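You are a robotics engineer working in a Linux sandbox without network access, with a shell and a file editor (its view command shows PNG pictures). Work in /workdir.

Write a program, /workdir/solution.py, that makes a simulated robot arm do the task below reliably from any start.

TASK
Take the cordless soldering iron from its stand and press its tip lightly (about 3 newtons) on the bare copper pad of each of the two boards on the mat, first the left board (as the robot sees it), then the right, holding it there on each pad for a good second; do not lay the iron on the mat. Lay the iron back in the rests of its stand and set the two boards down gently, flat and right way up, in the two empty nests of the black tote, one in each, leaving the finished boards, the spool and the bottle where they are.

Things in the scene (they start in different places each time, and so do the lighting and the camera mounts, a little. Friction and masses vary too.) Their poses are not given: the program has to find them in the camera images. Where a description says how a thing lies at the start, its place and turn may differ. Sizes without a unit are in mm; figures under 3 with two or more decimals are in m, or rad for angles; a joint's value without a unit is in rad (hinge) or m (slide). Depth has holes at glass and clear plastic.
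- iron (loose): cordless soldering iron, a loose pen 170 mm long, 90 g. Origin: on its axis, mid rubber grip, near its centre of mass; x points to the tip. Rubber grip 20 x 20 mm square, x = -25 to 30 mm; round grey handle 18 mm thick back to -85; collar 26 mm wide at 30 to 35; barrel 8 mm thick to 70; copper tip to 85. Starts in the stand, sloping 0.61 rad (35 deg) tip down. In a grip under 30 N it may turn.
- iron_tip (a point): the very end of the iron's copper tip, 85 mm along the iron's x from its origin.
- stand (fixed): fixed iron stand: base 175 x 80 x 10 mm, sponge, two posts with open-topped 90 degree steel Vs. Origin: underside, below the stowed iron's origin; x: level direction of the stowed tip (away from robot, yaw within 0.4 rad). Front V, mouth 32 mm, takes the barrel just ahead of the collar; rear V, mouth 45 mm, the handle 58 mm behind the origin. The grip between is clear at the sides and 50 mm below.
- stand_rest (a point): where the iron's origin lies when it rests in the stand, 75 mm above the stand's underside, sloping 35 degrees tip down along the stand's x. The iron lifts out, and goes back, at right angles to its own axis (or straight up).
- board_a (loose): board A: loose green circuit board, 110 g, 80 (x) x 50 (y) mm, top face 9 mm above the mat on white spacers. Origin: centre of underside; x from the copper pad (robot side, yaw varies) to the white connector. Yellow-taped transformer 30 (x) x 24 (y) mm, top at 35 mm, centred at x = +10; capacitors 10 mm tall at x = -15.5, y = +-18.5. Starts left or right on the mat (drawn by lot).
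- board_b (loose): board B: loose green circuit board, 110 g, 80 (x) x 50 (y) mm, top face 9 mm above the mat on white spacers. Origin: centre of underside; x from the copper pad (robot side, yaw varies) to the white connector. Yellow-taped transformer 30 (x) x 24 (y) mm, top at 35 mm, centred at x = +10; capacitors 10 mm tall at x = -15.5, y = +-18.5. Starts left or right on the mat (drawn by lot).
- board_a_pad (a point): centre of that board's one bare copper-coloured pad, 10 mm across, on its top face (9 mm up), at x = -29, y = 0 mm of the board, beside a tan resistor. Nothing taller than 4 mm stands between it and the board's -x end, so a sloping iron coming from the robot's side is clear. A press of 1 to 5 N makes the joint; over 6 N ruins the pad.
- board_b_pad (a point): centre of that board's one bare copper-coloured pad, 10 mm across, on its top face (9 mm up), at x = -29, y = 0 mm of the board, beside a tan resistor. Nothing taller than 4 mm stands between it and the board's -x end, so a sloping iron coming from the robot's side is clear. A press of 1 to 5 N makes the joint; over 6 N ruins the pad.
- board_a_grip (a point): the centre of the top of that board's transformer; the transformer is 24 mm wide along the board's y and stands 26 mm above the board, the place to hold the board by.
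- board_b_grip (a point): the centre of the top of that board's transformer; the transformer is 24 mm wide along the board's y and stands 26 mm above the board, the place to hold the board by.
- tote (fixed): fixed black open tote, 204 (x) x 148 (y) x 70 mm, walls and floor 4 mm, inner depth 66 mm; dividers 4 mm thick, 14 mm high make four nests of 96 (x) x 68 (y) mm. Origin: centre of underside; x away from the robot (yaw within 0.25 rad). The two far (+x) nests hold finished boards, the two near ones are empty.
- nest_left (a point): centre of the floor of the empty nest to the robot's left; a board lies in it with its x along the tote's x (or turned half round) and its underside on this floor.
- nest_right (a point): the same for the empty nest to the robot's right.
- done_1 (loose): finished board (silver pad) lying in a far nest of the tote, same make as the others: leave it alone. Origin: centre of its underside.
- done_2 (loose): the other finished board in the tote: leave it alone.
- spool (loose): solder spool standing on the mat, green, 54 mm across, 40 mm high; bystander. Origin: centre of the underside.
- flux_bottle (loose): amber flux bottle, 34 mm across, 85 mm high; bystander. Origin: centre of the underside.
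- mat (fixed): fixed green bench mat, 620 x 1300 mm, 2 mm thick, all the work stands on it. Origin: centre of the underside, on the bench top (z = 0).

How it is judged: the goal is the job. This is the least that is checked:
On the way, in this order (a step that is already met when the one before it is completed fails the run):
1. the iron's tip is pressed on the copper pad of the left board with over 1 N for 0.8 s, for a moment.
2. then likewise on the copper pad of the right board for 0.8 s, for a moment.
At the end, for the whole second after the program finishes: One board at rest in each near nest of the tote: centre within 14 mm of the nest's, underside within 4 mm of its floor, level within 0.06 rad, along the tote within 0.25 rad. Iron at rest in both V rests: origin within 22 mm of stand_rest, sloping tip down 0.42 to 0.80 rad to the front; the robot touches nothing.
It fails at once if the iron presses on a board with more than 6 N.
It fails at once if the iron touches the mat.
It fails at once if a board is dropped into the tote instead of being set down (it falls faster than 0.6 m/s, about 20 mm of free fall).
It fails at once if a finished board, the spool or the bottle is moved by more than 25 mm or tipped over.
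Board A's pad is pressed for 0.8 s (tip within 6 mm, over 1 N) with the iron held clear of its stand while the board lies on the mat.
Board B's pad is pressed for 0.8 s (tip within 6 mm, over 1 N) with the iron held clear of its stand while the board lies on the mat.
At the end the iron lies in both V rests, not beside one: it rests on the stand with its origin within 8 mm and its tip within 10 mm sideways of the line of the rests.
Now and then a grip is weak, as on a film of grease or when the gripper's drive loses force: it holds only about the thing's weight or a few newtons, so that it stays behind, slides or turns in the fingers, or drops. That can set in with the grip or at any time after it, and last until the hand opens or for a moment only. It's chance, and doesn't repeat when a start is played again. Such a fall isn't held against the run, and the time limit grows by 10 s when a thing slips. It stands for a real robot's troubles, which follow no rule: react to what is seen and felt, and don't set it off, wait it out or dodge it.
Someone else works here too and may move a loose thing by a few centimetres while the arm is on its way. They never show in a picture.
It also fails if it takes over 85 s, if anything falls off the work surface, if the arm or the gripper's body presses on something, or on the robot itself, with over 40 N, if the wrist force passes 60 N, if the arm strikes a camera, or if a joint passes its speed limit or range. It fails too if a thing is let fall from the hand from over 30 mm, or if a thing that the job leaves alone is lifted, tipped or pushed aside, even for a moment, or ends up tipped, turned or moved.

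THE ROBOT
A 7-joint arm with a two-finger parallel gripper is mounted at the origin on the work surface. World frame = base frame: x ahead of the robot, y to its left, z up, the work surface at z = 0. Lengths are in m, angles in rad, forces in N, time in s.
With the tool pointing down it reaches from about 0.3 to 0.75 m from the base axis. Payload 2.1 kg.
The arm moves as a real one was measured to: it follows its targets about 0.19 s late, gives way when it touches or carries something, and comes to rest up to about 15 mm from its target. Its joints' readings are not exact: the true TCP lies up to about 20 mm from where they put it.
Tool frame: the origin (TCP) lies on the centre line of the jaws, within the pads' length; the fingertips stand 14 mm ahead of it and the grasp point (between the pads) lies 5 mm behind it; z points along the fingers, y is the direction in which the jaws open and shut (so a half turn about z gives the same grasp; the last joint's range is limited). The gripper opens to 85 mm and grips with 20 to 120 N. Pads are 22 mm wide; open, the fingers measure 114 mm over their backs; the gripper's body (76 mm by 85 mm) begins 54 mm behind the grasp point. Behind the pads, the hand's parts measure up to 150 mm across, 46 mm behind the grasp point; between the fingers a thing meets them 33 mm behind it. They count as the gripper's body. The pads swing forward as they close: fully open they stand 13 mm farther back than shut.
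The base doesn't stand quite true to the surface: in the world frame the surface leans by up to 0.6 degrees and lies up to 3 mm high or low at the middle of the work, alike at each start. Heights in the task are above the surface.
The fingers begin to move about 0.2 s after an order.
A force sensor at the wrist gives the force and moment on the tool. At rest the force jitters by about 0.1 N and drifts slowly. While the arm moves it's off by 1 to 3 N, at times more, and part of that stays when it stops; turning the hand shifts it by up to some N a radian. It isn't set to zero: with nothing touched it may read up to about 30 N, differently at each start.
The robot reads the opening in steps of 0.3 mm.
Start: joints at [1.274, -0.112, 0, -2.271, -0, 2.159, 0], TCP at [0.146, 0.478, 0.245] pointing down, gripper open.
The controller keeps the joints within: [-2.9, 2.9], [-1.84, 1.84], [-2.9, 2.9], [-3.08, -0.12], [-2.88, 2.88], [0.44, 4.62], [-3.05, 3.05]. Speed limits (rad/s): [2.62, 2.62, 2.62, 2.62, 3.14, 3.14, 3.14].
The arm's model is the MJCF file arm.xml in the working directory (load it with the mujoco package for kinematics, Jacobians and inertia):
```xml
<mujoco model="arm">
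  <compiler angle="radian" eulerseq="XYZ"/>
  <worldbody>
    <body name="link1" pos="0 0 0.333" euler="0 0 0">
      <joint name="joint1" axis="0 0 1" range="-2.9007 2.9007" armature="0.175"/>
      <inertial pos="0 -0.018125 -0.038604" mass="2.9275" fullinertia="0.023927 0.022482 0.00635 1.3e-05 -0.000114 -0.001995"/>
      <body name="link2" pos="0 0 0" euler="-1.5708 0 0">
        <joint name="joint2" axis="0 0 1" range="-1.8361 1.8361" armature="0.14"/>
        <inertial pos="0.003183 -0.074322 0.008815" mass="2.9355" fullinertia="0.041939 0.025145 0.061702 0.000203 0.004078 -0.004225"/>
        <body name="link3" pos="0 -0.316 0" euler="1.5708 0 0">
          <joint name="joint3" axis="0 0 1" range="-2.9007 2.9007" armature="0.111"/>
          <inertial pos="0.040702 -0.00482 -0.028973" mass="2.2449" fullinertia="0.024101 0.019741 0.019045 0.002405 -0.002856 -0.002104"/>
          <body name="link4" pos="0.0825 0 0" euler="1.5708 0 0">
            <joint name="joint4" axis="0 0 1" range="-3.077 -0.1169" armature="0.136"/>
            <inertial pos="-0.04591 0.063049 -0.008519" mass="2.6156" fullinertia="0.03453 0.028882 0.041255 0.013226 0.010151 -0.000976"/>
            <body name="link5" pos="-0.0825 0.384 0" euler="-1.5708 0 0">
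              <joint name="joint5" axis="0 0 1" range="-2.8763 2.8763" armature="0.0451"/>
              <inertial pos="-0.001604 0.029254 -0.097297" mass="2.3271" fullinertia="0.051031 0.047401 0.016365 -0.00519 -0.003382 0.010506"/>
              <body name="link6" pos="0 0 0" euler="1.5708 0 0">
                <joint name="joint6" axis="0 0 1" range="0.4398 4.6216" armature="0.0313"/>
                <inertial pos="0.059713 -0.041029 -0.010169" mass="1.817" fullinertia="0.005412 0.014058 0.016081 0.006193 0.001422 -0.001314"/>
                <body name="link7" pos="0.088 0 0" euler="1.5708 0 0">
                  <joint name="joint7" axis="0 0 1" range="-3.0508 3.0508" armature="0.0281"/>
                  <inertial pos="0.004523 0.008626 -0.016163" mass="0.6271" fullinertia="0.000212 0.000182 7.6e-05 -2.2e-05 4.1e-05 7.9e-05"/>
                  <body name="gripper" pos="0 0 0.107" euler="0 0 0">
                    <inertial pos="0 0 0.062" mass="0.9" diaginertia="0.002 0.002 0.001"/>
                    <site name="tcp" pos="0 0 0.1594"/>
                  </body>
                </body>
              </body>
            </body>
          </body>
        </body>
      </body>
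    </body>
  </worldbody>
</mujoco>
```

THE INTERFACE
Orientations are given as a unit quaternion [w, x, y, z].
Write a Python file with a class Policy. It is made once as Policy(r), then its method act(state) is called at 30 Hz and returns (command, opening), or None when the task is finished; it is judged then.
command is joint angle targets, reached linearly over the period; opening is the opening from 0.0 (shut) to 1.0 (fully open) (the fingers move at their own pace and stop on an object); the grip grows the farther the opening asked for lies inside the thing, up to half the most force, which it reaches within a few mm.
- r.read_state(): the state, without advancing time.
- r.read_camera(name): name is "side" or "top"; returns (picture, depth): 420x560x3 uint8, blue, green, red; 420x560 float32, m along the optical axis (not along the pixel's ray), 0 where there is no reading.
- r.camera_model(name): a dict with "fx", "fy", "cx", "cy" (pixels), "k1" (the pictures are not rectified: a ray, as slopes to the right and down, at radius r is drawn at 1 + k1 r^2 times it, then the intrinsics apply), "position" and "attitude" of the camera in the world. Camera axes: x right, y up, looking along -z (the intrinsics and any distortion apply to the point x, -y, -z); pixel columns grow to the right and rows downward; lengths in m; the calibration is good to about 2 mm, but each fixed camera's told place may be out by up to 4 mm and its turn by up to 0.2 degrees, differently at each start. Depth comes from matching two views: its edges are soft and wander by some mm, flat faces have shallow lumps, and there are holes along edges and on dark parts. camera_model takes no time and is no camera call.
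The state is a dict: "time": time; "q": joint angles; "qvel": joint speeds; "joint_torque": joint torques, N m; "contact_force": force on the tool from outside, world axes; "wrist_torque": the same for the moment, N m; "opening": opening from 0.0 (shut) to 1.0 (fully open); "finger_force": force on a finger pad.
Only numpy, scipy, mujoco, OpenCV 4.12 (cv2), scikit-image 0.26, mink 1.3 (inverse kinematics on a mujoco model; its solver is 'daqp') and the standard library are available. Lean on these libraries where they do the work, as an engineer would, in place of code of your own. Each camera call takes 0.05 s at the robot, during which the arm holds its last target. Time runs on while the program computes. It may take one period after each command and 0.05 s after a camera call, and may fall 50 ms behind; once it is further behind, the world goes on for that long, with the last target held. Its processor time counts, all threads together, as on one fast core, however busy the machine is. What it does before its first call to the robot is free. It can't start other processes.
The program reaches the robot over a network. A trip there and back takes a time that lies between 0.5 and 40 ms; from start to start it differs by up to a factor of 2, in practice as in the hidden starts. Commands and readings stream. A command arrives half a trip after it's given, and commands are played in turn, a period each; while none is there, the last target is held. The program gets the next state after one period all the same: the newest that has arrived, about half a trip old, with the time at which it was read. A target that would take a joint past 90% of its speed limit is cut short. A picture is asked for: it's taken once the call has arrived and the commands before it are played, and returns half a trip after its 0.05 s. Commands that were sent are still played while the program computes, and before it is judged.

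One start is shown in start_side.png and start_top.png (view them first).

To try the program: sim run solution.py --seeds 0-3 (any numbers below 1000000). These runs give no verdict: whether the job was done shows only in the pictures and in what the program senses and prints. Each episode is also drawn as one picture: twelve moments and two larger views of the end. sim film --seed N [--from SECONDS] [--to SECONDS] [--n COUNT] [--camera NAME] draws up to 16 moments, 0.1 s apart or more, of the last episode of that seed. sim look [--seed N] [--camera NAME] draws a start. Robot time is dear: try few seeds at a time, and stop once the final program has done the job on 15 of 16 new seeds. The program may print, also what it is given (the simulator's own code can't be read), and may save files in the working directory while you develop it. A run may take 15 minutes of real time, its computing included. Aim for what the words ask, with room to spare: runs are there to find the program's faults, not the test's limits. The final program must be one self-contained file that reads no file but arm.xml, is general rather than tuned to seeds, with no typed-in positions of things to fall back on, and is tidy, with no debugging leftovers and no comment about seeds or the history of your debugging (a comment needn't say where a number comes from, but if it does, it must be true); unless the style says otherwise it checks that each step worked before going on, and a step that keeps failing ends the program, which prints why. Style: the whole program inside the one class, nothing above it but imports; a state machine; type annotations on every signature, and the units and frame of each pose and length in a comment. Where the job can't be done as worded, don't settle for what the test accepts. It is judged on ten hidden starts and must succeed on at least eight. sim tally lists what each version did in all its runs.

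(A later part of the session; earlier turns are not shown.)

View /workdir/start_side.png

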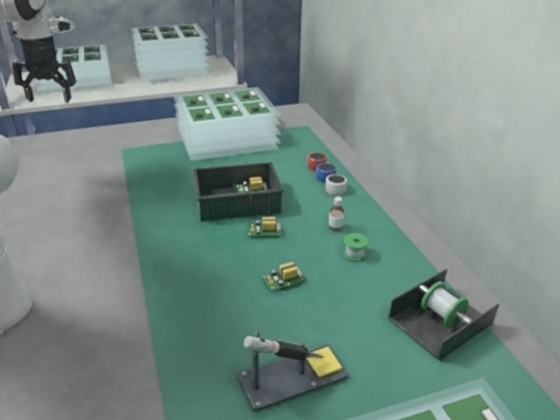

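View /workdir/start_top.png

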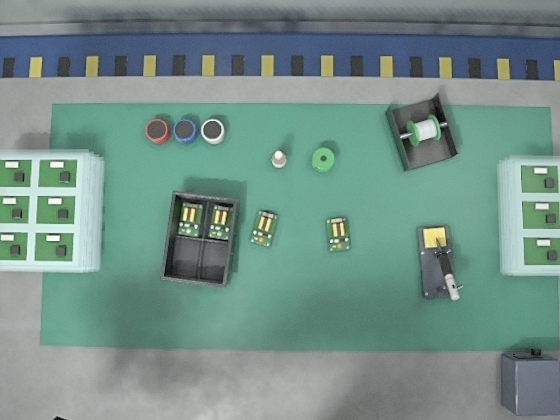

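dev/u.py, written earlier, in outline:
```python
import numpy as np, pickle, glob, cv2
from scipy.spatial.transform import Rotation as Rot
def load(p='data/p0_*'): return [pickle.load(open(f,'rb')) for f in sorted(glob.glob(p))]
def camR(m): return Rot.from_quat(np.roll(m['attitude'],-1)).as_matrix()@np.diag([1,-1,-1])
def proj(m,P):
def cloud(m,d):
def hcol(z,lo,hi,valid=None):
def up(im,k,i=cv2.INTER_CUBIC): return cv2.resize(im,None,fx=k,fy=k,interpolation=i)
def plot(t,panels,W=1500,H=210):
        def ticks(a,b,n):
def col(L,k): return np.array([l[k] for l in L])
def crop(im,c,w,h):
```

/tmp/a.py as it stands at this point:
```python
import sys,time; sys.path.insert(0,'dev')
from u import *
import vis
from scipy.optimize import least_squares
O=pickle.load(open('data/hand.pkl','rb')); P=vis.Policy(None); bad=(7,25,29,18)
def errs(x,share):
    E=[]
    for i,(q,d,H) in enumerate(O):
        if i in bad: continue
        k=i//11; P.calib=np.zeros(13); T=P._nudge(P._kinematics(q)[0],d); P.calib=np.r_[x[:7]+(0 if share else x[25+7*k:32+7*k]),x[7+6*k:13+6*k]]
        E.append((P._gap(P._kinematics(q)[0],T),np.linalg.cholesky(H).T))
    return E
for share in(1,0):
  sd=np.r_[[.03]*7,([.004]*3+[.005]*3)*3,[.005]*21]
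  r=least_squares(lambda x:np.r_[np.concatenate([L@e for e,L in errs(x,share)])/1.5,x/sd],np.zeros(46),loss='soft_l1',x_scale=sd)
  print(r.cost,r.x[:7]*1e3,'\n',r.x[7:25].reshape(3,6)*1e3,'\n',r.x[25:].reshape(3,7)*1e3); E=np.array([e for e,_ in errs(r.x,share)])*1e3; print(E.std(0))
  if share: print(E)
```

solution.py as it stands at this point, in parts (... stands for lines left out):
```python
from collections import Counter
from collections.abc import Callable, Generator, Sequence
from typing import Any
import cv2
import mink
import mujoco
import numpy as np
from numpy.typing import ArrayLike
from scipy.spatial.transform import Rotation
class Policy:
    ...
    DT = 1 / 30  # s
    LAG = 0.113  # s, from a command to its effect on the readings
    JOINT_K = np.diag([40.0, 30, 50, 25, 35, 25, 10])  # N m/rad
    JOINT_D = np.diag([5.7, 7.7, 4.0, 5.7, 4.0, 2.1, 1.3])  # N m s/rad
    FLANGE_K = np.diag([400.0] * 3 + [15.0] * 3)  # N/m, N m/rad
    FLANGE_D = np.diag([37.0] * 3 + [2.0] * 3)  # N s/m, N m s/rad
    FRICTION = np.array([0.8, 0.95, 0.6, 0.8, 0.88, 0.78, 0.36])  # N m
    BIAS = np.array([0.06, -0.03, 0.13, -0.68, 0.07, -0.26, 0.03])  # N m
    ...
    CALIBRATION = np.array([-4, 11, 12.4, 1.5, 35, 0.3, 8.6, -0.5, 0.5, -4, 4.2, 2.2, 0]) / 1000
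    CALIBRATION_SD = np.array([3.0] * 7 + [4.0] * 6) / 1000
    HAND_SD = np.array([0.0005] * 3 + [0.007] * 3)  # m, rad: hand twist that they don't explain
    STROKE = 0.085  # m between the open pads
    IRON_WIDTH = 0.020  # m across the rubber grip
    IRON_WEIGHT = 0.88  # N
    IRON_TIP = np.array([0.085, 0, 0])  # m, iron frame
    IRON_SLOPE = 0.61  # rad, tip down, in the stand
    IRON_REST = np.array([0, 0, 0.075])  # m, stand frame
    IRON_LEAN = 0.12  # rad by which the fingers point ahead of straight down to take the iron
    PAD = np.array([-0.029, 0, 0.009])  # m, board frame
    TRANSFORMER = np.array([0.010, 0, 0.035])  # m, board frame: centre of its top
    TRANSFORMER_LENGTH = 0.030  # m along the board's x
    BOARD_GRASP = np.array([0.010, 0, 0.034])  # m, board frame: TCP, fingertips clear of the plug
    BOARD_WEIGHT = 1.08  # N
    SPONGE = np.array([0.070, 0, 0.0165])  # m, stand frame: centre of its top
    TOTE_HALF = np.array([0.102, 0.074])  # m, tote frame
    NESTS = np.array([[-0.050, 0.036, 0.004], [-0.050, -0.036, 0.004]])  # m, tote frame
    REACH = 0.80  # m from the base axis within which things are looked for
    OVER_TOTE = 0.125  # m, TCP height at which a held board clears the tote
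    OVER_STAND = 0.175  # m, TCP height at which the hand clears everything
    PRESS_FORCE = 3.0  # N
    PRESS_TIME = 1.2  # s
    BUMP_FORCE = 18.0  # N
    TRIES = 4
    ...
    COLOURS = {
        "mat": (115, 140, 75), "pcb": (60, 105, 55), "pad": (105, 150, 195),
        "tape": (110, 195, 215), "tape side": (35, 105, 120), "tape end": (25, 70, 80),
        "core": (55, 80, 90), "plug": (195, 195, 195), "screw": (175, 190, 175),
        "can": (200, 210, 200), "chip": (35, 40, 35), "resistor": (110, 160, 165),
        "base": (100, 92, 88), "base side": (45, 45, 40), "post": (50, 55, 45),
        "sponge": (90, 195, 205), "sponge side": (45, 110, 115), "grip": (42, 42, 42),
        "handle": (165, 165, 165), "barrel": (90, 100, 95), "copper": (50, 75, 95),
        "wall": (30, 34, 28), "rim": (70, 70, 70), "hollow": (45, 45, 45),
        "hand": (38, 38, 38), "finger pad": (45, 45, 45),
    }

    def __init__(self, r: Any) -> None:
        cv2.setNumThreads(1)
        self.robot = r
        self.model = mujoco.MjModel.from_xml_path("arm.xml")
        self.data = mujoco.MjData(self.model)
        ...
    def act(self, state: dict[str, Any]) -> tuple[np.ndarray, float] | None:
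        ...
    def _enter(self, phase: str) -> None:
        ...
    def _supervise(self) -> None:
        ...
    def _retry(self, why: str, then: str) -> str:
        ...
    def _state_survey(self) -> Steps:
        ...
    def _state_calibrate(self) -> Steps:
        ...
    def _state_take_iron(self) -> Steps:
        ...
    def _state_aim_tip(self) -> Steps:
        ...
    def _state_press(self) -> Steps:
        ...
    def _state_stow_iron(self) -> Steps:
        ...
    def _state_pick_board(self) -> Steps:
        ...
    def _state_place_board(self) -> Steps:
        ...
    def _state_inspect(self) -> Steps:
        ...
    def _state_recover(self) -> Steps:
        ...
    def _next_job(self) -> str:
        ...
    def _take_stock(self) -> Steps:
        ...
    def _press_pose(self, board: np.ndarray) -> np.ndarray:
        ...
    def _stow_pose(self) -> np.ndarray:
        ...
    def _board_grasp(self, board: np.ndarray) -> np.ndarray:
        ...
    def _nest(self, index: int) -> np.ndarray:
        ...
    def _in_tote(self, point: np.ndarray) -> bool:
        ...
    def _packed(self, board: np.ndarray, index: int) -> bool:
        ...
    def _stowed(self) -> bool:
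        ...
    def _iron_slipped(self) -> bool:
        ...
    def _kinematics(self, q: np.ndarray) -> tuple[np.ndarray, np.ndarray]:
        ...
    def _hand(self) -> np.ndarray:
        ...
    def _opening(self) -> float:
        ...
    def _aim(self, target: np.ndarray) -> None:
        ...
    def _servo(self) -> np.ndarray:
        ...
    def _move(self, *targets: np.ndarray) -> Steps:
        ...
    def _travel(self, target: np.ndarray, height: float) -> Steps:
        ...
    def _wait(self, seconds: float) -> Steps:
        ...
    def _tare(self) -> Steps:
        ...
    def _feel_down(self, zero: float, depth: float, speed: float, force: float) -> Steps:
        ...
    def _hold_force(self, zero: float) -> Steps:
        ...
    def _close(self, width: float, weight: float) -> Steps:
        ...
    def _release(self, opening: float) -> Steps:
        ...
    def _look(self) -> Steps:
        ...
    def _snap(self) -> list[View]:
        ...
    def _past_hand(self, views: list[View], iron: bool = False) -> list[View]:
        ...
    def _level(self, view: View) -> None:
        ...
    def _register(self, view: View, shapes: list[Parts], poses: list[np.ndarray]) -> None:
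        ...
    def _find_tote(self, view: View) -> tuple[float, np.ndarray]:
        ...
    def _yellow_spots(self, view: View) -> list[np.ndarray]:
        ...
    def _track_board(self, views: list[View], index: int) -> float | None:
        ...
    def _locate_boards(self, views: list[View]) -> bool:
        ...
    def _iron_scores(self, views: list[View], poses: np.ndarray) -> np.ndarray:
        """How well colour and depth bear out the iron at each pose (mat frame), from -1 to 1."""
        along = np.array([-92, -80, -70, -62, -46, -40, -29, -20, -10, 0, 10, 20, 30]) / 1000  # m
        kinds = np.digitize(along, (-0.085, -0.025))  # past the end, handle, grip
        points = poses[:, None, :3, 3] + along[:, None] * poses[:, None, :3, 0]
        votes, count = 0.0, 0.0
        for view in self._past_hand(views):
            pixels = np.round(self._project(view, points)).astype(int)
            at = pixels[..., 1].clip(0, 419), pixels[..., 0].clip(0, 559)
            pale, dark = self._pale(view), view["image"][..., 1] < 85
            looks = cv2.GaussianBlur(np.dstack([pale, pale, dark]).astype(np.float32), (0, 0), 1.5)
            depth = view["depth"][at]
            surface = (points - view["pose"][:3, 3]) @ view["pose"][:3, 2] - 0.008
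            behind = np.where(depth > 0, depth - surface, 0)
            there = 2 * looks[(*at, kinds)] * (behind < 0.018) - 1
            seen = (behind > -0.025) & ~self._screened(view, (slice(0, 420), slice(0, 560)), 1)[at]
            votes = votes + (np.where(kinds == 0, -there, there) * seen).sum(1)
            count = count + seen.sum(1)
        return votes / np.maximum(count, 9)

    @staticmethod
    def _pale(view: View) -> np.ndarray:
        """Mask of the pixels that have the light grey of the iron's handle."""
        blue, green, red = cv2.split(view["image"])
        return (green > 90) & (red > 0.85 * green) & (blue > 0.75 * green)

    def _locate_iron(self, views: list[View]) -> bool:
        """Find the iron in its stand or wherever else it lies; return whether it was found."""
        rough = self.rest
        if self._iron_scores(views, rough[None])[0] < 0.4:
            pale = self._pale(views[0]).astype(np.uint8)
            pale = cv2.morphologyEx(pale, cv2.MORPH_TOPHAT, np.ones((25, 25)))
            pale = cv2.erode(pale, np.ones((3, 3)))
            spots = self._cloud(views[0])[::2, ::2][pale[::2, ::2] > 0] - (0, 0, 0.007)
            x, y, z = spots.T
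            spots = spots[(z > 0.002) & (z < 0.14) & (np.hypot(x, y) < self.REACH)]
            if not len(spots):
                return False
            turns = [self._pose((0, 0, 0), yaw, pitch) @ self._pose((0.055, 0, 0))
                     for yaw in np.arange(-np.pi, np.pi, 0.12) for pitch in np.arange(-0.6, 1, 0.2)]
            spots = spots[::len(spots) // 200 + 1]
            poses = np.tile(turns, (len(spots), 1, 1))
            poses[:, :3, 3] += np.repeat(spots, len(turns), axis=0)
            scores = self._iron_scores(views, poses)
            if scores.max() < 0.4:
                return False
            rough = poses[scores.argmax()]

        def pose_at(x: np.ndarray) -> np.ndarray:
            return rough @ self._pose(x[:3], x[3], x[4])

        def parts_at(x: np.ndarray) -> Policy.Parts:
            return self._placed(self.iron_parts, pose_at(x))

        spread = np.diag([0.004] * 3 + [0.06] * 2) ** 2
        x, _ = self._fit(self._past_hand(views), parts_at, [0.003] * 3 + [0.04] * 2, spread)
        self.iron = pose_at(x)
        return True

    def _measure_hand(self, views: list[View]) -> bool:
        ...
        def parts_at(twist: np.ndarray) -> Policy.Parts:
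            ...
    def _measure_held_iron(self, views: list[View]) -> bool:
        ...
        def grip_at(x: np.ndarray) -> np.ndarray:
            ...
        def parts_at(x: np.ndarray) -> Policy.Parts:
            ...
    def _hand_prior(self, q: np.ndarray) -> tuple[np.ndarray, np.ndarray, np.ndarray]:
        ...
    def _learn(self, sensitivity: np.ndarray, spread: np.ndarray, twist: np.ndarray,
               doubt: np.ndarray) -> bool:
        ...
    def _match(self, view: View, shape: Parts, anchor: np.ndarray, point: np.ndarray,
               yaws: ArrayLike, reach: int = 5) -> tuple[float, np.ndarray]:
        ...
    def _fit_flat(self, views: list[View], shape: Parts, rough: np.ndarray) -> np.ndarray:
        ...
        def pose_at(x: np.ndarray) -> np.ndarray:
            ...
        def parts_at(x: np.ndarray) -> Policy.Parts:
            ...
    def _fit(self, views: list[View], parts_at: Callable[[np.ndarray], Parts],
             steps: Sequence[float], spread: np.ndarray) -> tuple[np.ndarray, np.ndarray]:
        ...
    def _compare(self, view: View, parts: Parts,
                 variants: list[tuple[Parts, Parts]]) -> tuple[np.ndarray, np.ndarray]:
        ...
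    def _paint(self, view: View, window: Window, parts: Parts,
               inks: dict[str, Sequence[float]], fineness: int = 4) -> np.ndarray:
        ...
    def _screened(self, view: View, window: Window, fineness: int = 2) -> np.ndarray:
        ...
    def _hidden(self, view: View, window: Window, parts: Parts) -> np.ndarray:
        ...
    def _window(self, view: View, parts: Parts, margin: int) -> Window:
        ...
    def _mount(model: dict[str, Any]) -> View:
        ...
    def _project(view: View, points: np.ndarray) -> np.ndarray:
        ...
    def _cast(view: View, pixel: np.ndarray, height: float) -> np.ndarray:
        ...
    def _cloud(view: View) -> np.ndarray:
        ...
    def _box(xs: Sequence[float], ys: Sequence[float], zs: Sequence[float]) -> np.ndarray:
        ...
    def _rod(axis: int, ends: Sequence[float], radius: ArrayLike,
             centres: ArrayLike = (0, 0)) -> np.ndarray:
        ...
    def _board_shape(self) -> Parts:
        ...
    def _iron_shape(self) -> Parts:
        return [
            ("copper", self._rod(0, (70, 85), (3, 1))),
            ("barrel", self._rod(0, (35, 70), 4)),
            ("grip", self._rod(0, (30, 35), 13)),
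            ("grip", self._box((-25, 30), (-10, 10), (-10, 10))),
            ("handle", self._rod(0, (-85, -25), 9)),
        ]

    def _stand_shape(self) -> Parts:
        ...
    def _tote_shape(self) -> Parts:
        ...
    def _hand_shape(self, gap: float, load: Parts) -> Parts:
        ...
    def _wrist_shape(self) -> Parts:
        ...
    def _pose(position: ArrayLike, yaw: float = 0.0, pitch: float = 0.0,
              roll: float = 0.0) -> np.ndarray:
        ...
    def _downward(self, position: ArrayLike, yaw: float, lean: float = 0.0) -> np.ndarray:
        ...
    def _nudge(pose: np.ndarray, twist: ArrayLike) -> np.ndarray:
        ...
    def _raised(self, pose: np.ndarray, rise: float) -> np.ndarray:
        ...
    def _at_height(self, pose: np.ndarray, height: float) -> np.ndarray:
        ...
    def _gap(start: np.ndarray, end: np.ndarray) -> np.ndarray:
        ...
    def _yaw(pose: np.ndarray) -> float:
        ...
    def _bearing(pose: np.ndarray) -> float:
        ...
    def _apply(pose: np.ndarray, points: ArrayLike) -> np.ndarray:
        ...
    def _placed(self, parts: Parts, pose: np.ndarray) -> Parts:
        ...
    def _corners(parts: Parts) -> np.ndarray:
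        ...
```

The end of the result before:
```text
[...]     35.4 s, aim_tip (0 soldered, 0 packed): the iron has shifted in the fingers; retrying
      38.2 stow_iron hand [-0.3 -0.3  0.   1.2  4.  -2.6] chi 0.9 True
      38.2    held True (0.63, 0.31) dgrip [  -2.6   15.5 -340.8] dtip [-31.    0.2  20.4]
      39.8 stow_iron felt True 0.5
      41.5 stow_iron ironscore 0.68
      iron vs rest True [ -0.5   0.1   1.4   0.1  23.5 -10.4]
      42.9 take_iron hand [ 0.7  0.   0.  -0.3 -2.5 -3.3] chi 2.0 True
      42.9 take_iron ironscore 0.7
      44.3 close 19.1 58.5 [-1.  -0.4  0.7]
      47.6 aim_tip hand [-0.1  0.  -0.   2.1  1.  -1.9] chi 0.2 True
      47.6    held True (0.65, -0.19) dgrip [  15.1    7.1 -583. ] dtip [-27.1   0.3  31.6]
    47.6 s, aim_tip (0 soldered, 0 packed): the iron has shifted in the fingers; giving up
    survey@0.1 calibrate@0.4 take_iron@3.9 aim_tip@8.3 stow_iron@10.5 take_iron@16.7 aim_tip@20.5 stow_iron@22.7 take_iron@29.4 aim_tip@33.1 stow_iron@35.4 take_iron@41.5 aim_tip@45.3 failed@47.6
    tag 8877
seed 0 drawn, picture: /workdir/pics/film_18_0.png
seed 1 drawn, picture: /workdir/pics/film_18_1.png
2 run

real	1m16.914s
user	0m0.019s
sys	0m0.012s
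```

```bash
cd /workdir; cat > dev/replay.py <<'E'
import sys; sys.path[:0]=['dev','.']
from u import *
import solution
class Fake:
    def __init__(s,d,sh): s.d=d; s.sh=sh
    def camera_model(s,n): return s.d[n+'_m']
    def read_state(s): return s.sh['state']
    def read_camera(s,n): return s.sh[n][0],s.sh[n][1].astype(np.float32)
def run(tag): return pickle.load(open(f'data/r_{tag}.pkl','rb'))
def at(d,i,cls=solution.Policy):
    sh=d['shots'][i]; P=cls(Fake(d,sh)); P.__dict__.update(pickle.loads(sh['mem']))
    for n,p in sh['poses'].items(): P.cameras[n]['pose'][:]=p
    return P,P._snap()
def phase(sh): return pickle.loads(sh['mem'])['phase']
def overlay(P,view,sets,centre,half=50,size=380):
    c=np.round(P._project(view,np.asarray(centre))).astype(int)-half; k=size/(2*half)
    im=cv2.getRectSubPix(view['image'].clip(0,255).astype(np.uint8),(2*half,2*half),(c[0]+half-.5,c[1]+half-.5)); im=cv2.resize(im,(size,size),interpolation=cv2.INTER_CUBIC)
    for parts,colr in zip(sets,[(0,0,255),(0,255,255),(255,255,0)]):
      for n,v in parts: cv2.polylines(im,[cv2.convexHull((((P._project(view,v)-c+.5)*k-.5)*16).astype(np.int32))],True,colr,1,cv2.LINE_AA,4)
    return im
E
cat > /tmp/a.py <<'E'
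import sys; sys.path.insert(0,'dev')
from replay import *
ims=[]
for tag,I in(('8593',(3,4,5,6)),('8877',(3,4,7,8))):
  d=run(tag)
  for i in I:
    P,v=at(d,i); g=P._hand()@P.grip; P._measure_held_iron(v)
    ims+=[overlay(P,w,[P._placed(P.iron_parts,P.iron)],g[:3,3]+[.02,0,0]) for w in v]
cv2.imwrite('pics/a.png',grid(ims,4))
L=run('8593')['log'][150:560]; F=col(L,'contact_force');M=col(L,'wrist_torque')
cv2.imwrite('pics/b.png',plot(col(L,'time'),[('F',(F-F[0]).clip(-5,6)),('M',M-M[0]),('ff',col(L,'finger_force')),('op',(col(L,'opening')*85).clip(15,25)),('push',col(L,'push')),('err',(1e3*(col(L,'p')-col(L,'pr'))).clip(-4,4))]))
E
python /tmp/a.py
```

View /workdir/pics/a.png

View /workdir/pics/b.png

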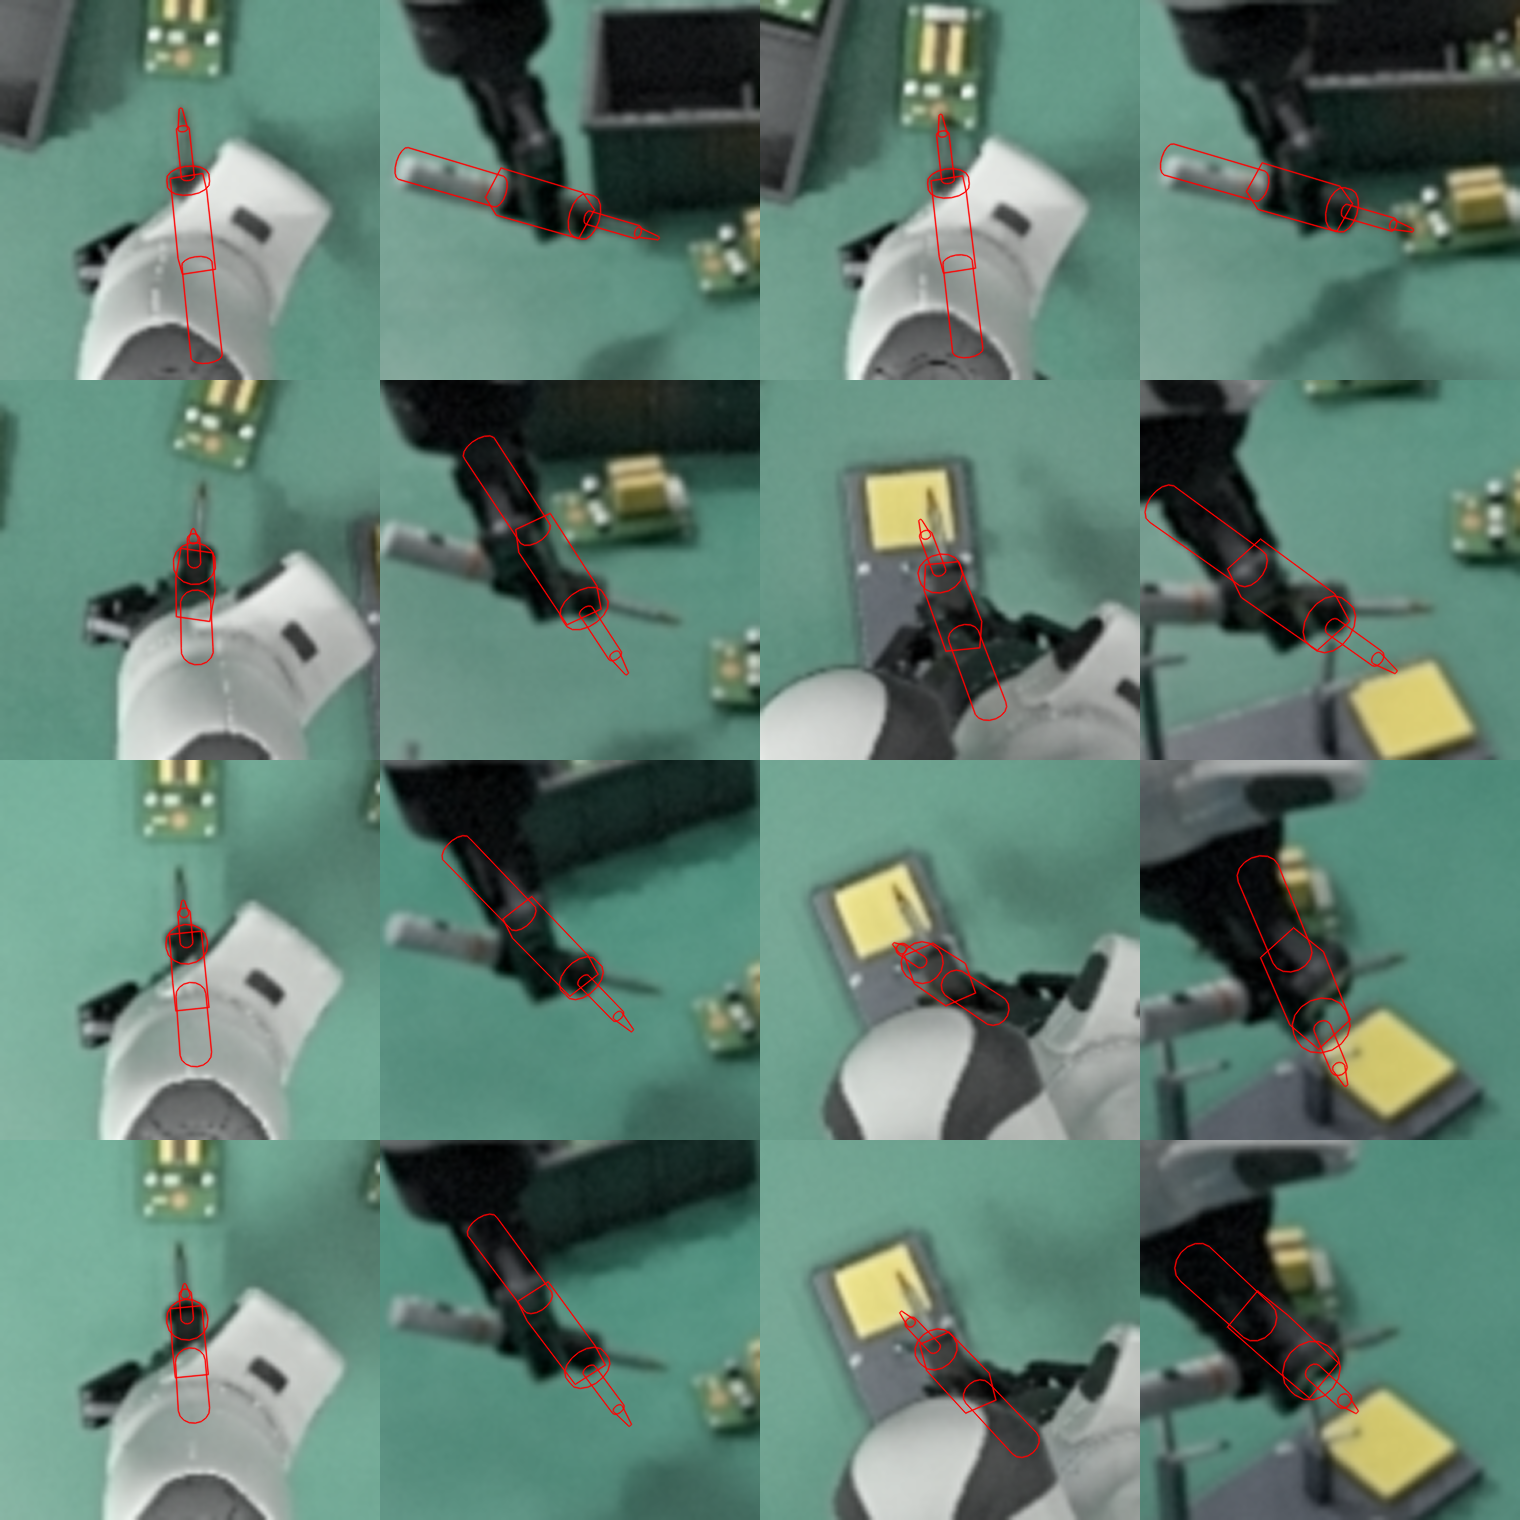

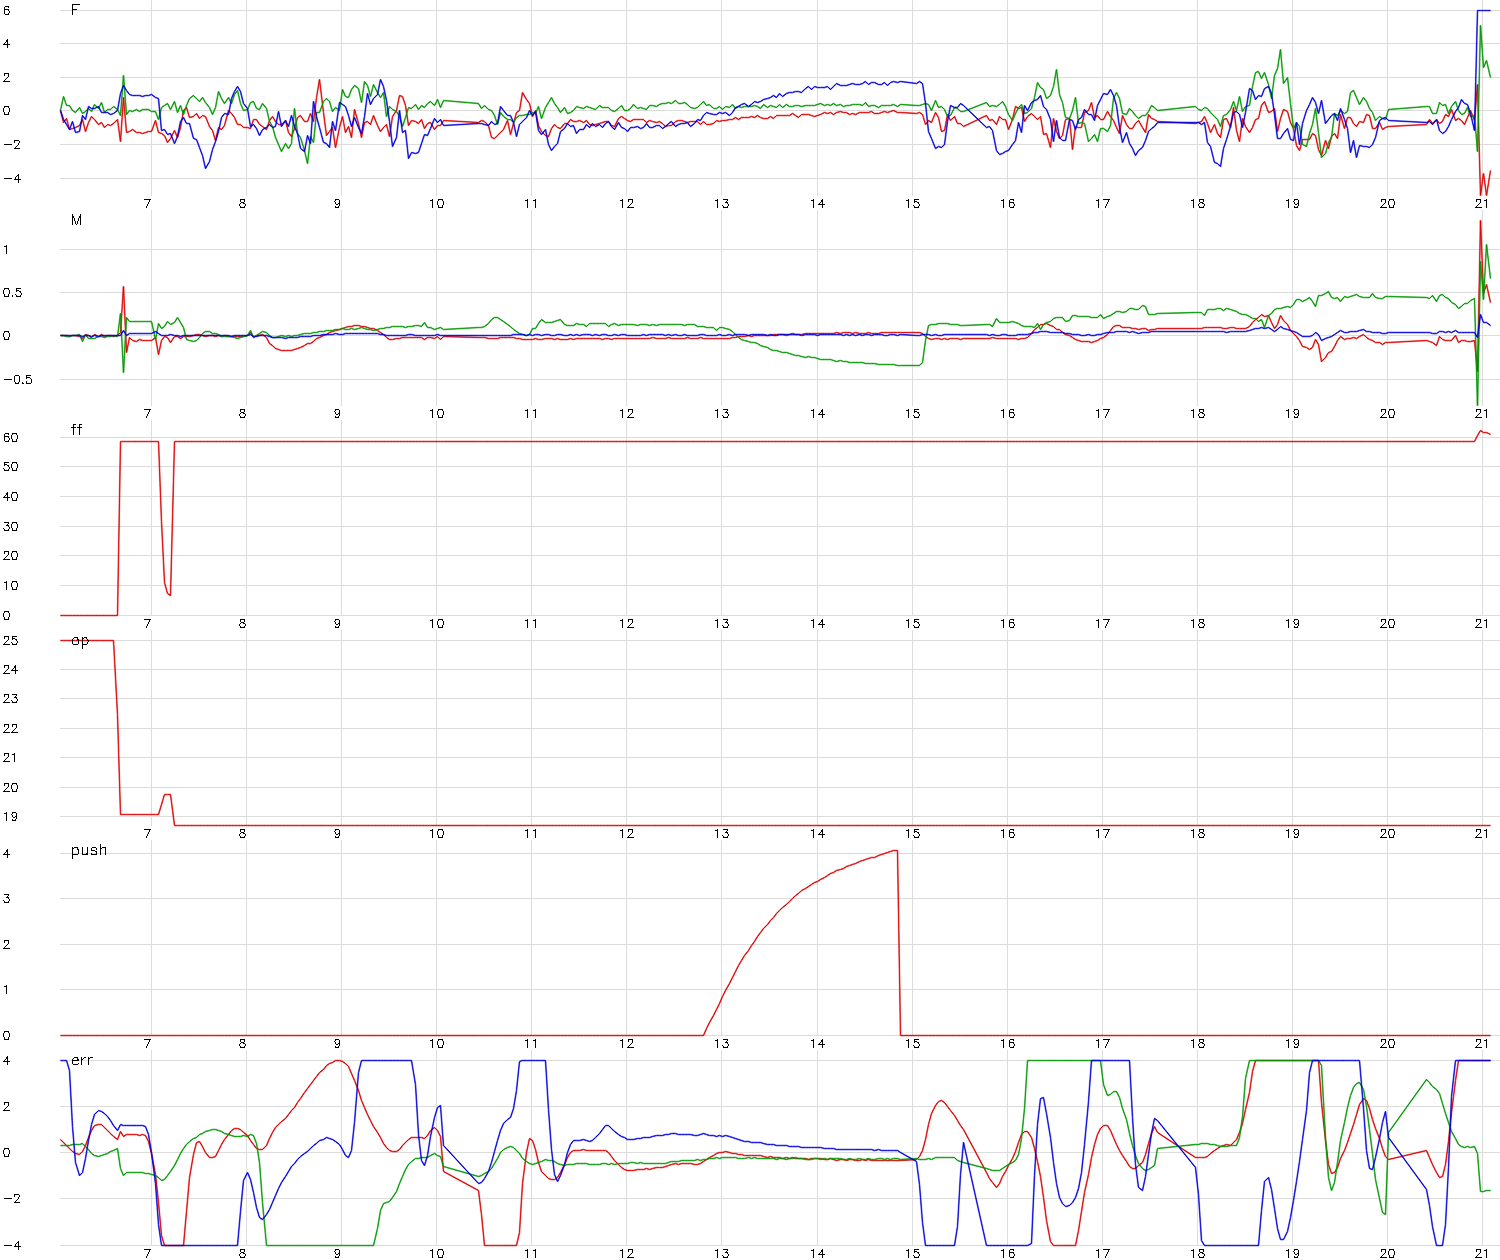

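```bash
cd /workdir; cat > /tmp/a.py <<'E'
import sys; sys.path.insert(0,'dev')
from replay import *
for tag,I in(('8593',(3,6)),('8877',(3,4,7))):
  d=run(tag); G=at(d,3)[0].grip
  for i in I:
    P,v=at(d,i); w=v[1]; pts=P._apply(P._hand()@G,[(x/1e3,0,0) for x in(-92,-80,-70,-62,-46,-40,-29,-20,20,30)])
    px=np.round(P._project(w,pts)).astype(int); a=px[:,1],px[:,0]
    print(tag,i,w['image'][a].astype(int).tolist()); print('   ',np.where(w['depth'][a]>0,(w['depth'][a]-(pts-w['pose'][:3,3])@w['pose'][:3,2])*1e3,np.nan))
E
python /tmp/a.py
```

```text
8593 3 [[150, 162, 124], [183, 186, 171], [151, 154, 141], [125, 129, 115], [132, 136, 124], [124, 129, 125], [125, 129, 127], [60, 61, 57], [44, 50, 40], [43, 46, 40]]
    [216.75    nan  45.76    nan    nan    nan    nan  -8.97 -22.28 -10.96]
8593 6 [[148, 159, 125], [150, 150, 142], [129, 130, 122], [103, 104, 96], [144, 145, 138], [142, 146, 146], [116, 117, 114], [23, 23, 18], [53, 55, 52], [53, 54, 52]]
    [200.19  29.78    nan  18.29  14.7    8.11    nan -81.09 -13.41  -8.45]
8877 3 [[132, 145, 98], [150, 149, 138], [120, 120, 108], [109, 110, 98], [99, 101, 93], [86, 90, 86], [72, 76, 71], [19, 21, 12], [11, 13, 7], [13, 14, 9]]
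    [   nan  12.86   2.16    nan    nan    nan  10.54 -29.85    nan    nan]
8877 4 [[127, 136, 99], [148, 146, 140], [87, 86, 80], [95, 93, 87], [77, 76, 70], [83, 83, 81], [67, 70, 76], [77, 77, 75], [57, 55, 53], [53, 53, 49]]
    [    nan   -1.91   -5.06   -5.81   -2.44   -2.27   -4.65  -12.95 -107.06 -100.43]
8877 7 [[127, 143, 88], [161, 163, 148], [116, 116, 105], [109, 109, 99], [97, 98, 88], [80, 82, 74], [71, 75, 70], [50, 52, 41], [24, 26, 18], [27, 27, 23]]
    [217.58  31.    10.61   9.92  30.04  17.8    7.58  -5.4    7.77   8.86]
```

```bash
cd /workdir; cat > dev/ed.py <<'E'
def sub(*pairs,f='/workdir/solution.py'):
    s=open(f).read()
    for a,b in zip(pairs[::2],pairs[1::2]):
        if isinstance(a,tuple):
            assert s.count(a[0])==1,a; i=s.index(a[0]); j=s.index(a[1],i+1); s=s[:i]+b+s[j:]
        else:
            assert s.count(a)==1,(s.count(a),a); s=s.replace(a,b)
    open(f,'w').write(s)
E
python - <<'E'
import sys; sys.path.insert(0,'dev')
from ed import sub
sub(("        votes, count = 0.0, 0.0\n","    def _locate_iron"),'''        votes, counts = 0.0, 0
        for view in self._past_hand(views):
            pixels = np.round(self._project(view, points)).astype(int)
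            at = pixels[..., 1].clip(0, 419), pixels[..., 0].clip(0, 559)
            grey, dark = self._grey(view), view["image"][..., 1] < 80
            looks = cv2.GaussianBlur(np.dstack([grey, grey, dark]).astype(np.float32), (0, 0), 1.3)
            depth = view["depth"][at]
            surface = (points - view["pose"][:3, 3]) @ view["pose"][:3, 2] - 0.008
            behind = np.where(depth > 0, depth - surface, 0)
            solid = behind < 0.01 + 0.45 * points[..., 2]  # a thin thing's depth bleeds to the mat's
            there = 2 * looks[(*at, kinds)] * solid - 1
            seen = (behind > -0.025) & ~self._screened(view, (slice(0, 420), slice(0, 560)), 1)[at]
            votes, counts = votes + there * seen, counts + seen
        groups = np.eye(3)[kinds]
        return votes @ groups / np.maximum(counts @ groups, (1, 6, 3)) @ (-0.15, 0.7, 0.15)

    @staticmethod
    def _grey(view: View) -> np.ndarray:
        """Mask of the pixels that have the grey of the iron's handle, lit or shaded."""
        blue, green, red = cv2.split(view["image"])
        return (green > 60) & (red > 0.83 * green) & (blue > 0.75 * green)

''',
("            pale = self._pale(views[0])","            x, y, z = spots.T"),'''            pale = (self._grey(views[0]) & (views[0]["image"][..., 1] > 95)).astype(np.uint8)
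            pale = cv2.morphologyEx(pale, cv2.MORPH_TOPHAT, np.ones((25, 25)))
            pale = cv2.erode(pale, np.ones((3, 3)))
            spots = self._cloud(views[0])[::2, ::2][pale[::2, ::2] > 0] - (0, 0, 0.007)
''',
'''        return [
            ("copper", self._rod''','''        handle = self._rod(0, (-85, -25), 9)
        return [
            ("copper", self._rod''',
'''            ("handle", self._rod(0, (-85, -25), 9)),
''','''            ("handle foot", handle),
            ("handle side", handle[handle[:, 2] > -0.001]),
            ("handle", handle[handle[:, 2] > 0.006]),
            ("handle end", self._rod(0, [-85], 9)),
''',
'''"finger pad": (45, 45, 45),
''','''"finger pad": (45, 45, 45), "handle end": (165, 165, 160),
        "handle side": (125, 128, 118), "handle foot": (90, 100, 80),
''')
E
cat > /tmp/h.py <<'E'
import sys; sys.path.insert(0,'dev')
from replay import *
ims=[]
for tag,I in(('8593',(3,4,5,6)),('8877',(3,4,7,8))):
  d=run(tag); G=at(d,3)[0].grip
  for i in I:
    P,v=at(d,i); P.grip=G; g=P._hand()@P.grip; sc=P._iron_scores(v,g[None]); ok=P._measure_held_iron(v)
    print(tag,i,ok,sc,P._gap(np.eye(4),np.linalg.inv(G)@P.grip)[[0,2,4]]*1e3,(P._apply(P.iron,P.IRON_TIP)-P._apply(g,P.IRON_TIP))*1e3)
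    if i in(3,5,7): ims+=[overlay(P,w,S,g[:3,3]+[.02,0,0] if k else P._apply(g,[.06,0,0]),50 if k else 20) for k,w in enumerate(v) for S in([],[P._placed(P.iron_parts,P.iron)])]
cv2.imwrite('pics/a.png',grid(ims,4))
E
python /tmp/h.py
```

View /workdir/pics/a.png

```text
8593 3 True [0.87] [  0.79  -3.06 -14.19] [ 0.42 -1.12 -2.26]
8593 4 True [0.89] [ -0.47  -3.13 -20.85] [-0.77  0.04 -1.01]
8593 5 True [0.79] [-0.64 -3.16  5.67] [-2.55 -0.26 -3.04]
8593 6 True [0.97] [-0.49 -2.78 10.03] [-2.18 -2.2  -3.05]
8877 3 True [0.87] [ 0.95 -0.28  5.2 ] [-1.12  0.45 -0.9 ]
8877 4 True [0.9] [-0.34  0.79 12.32] [-1.11 -0.48 -0.33]
8877 7 True [0.91] [ 2.18 -1.01  6.43] [ 1.02  0.3  -3.06]
8877 8 True [0.91] [0.79 0.44 5.52] [-0.24  0.35 -0.71]
```

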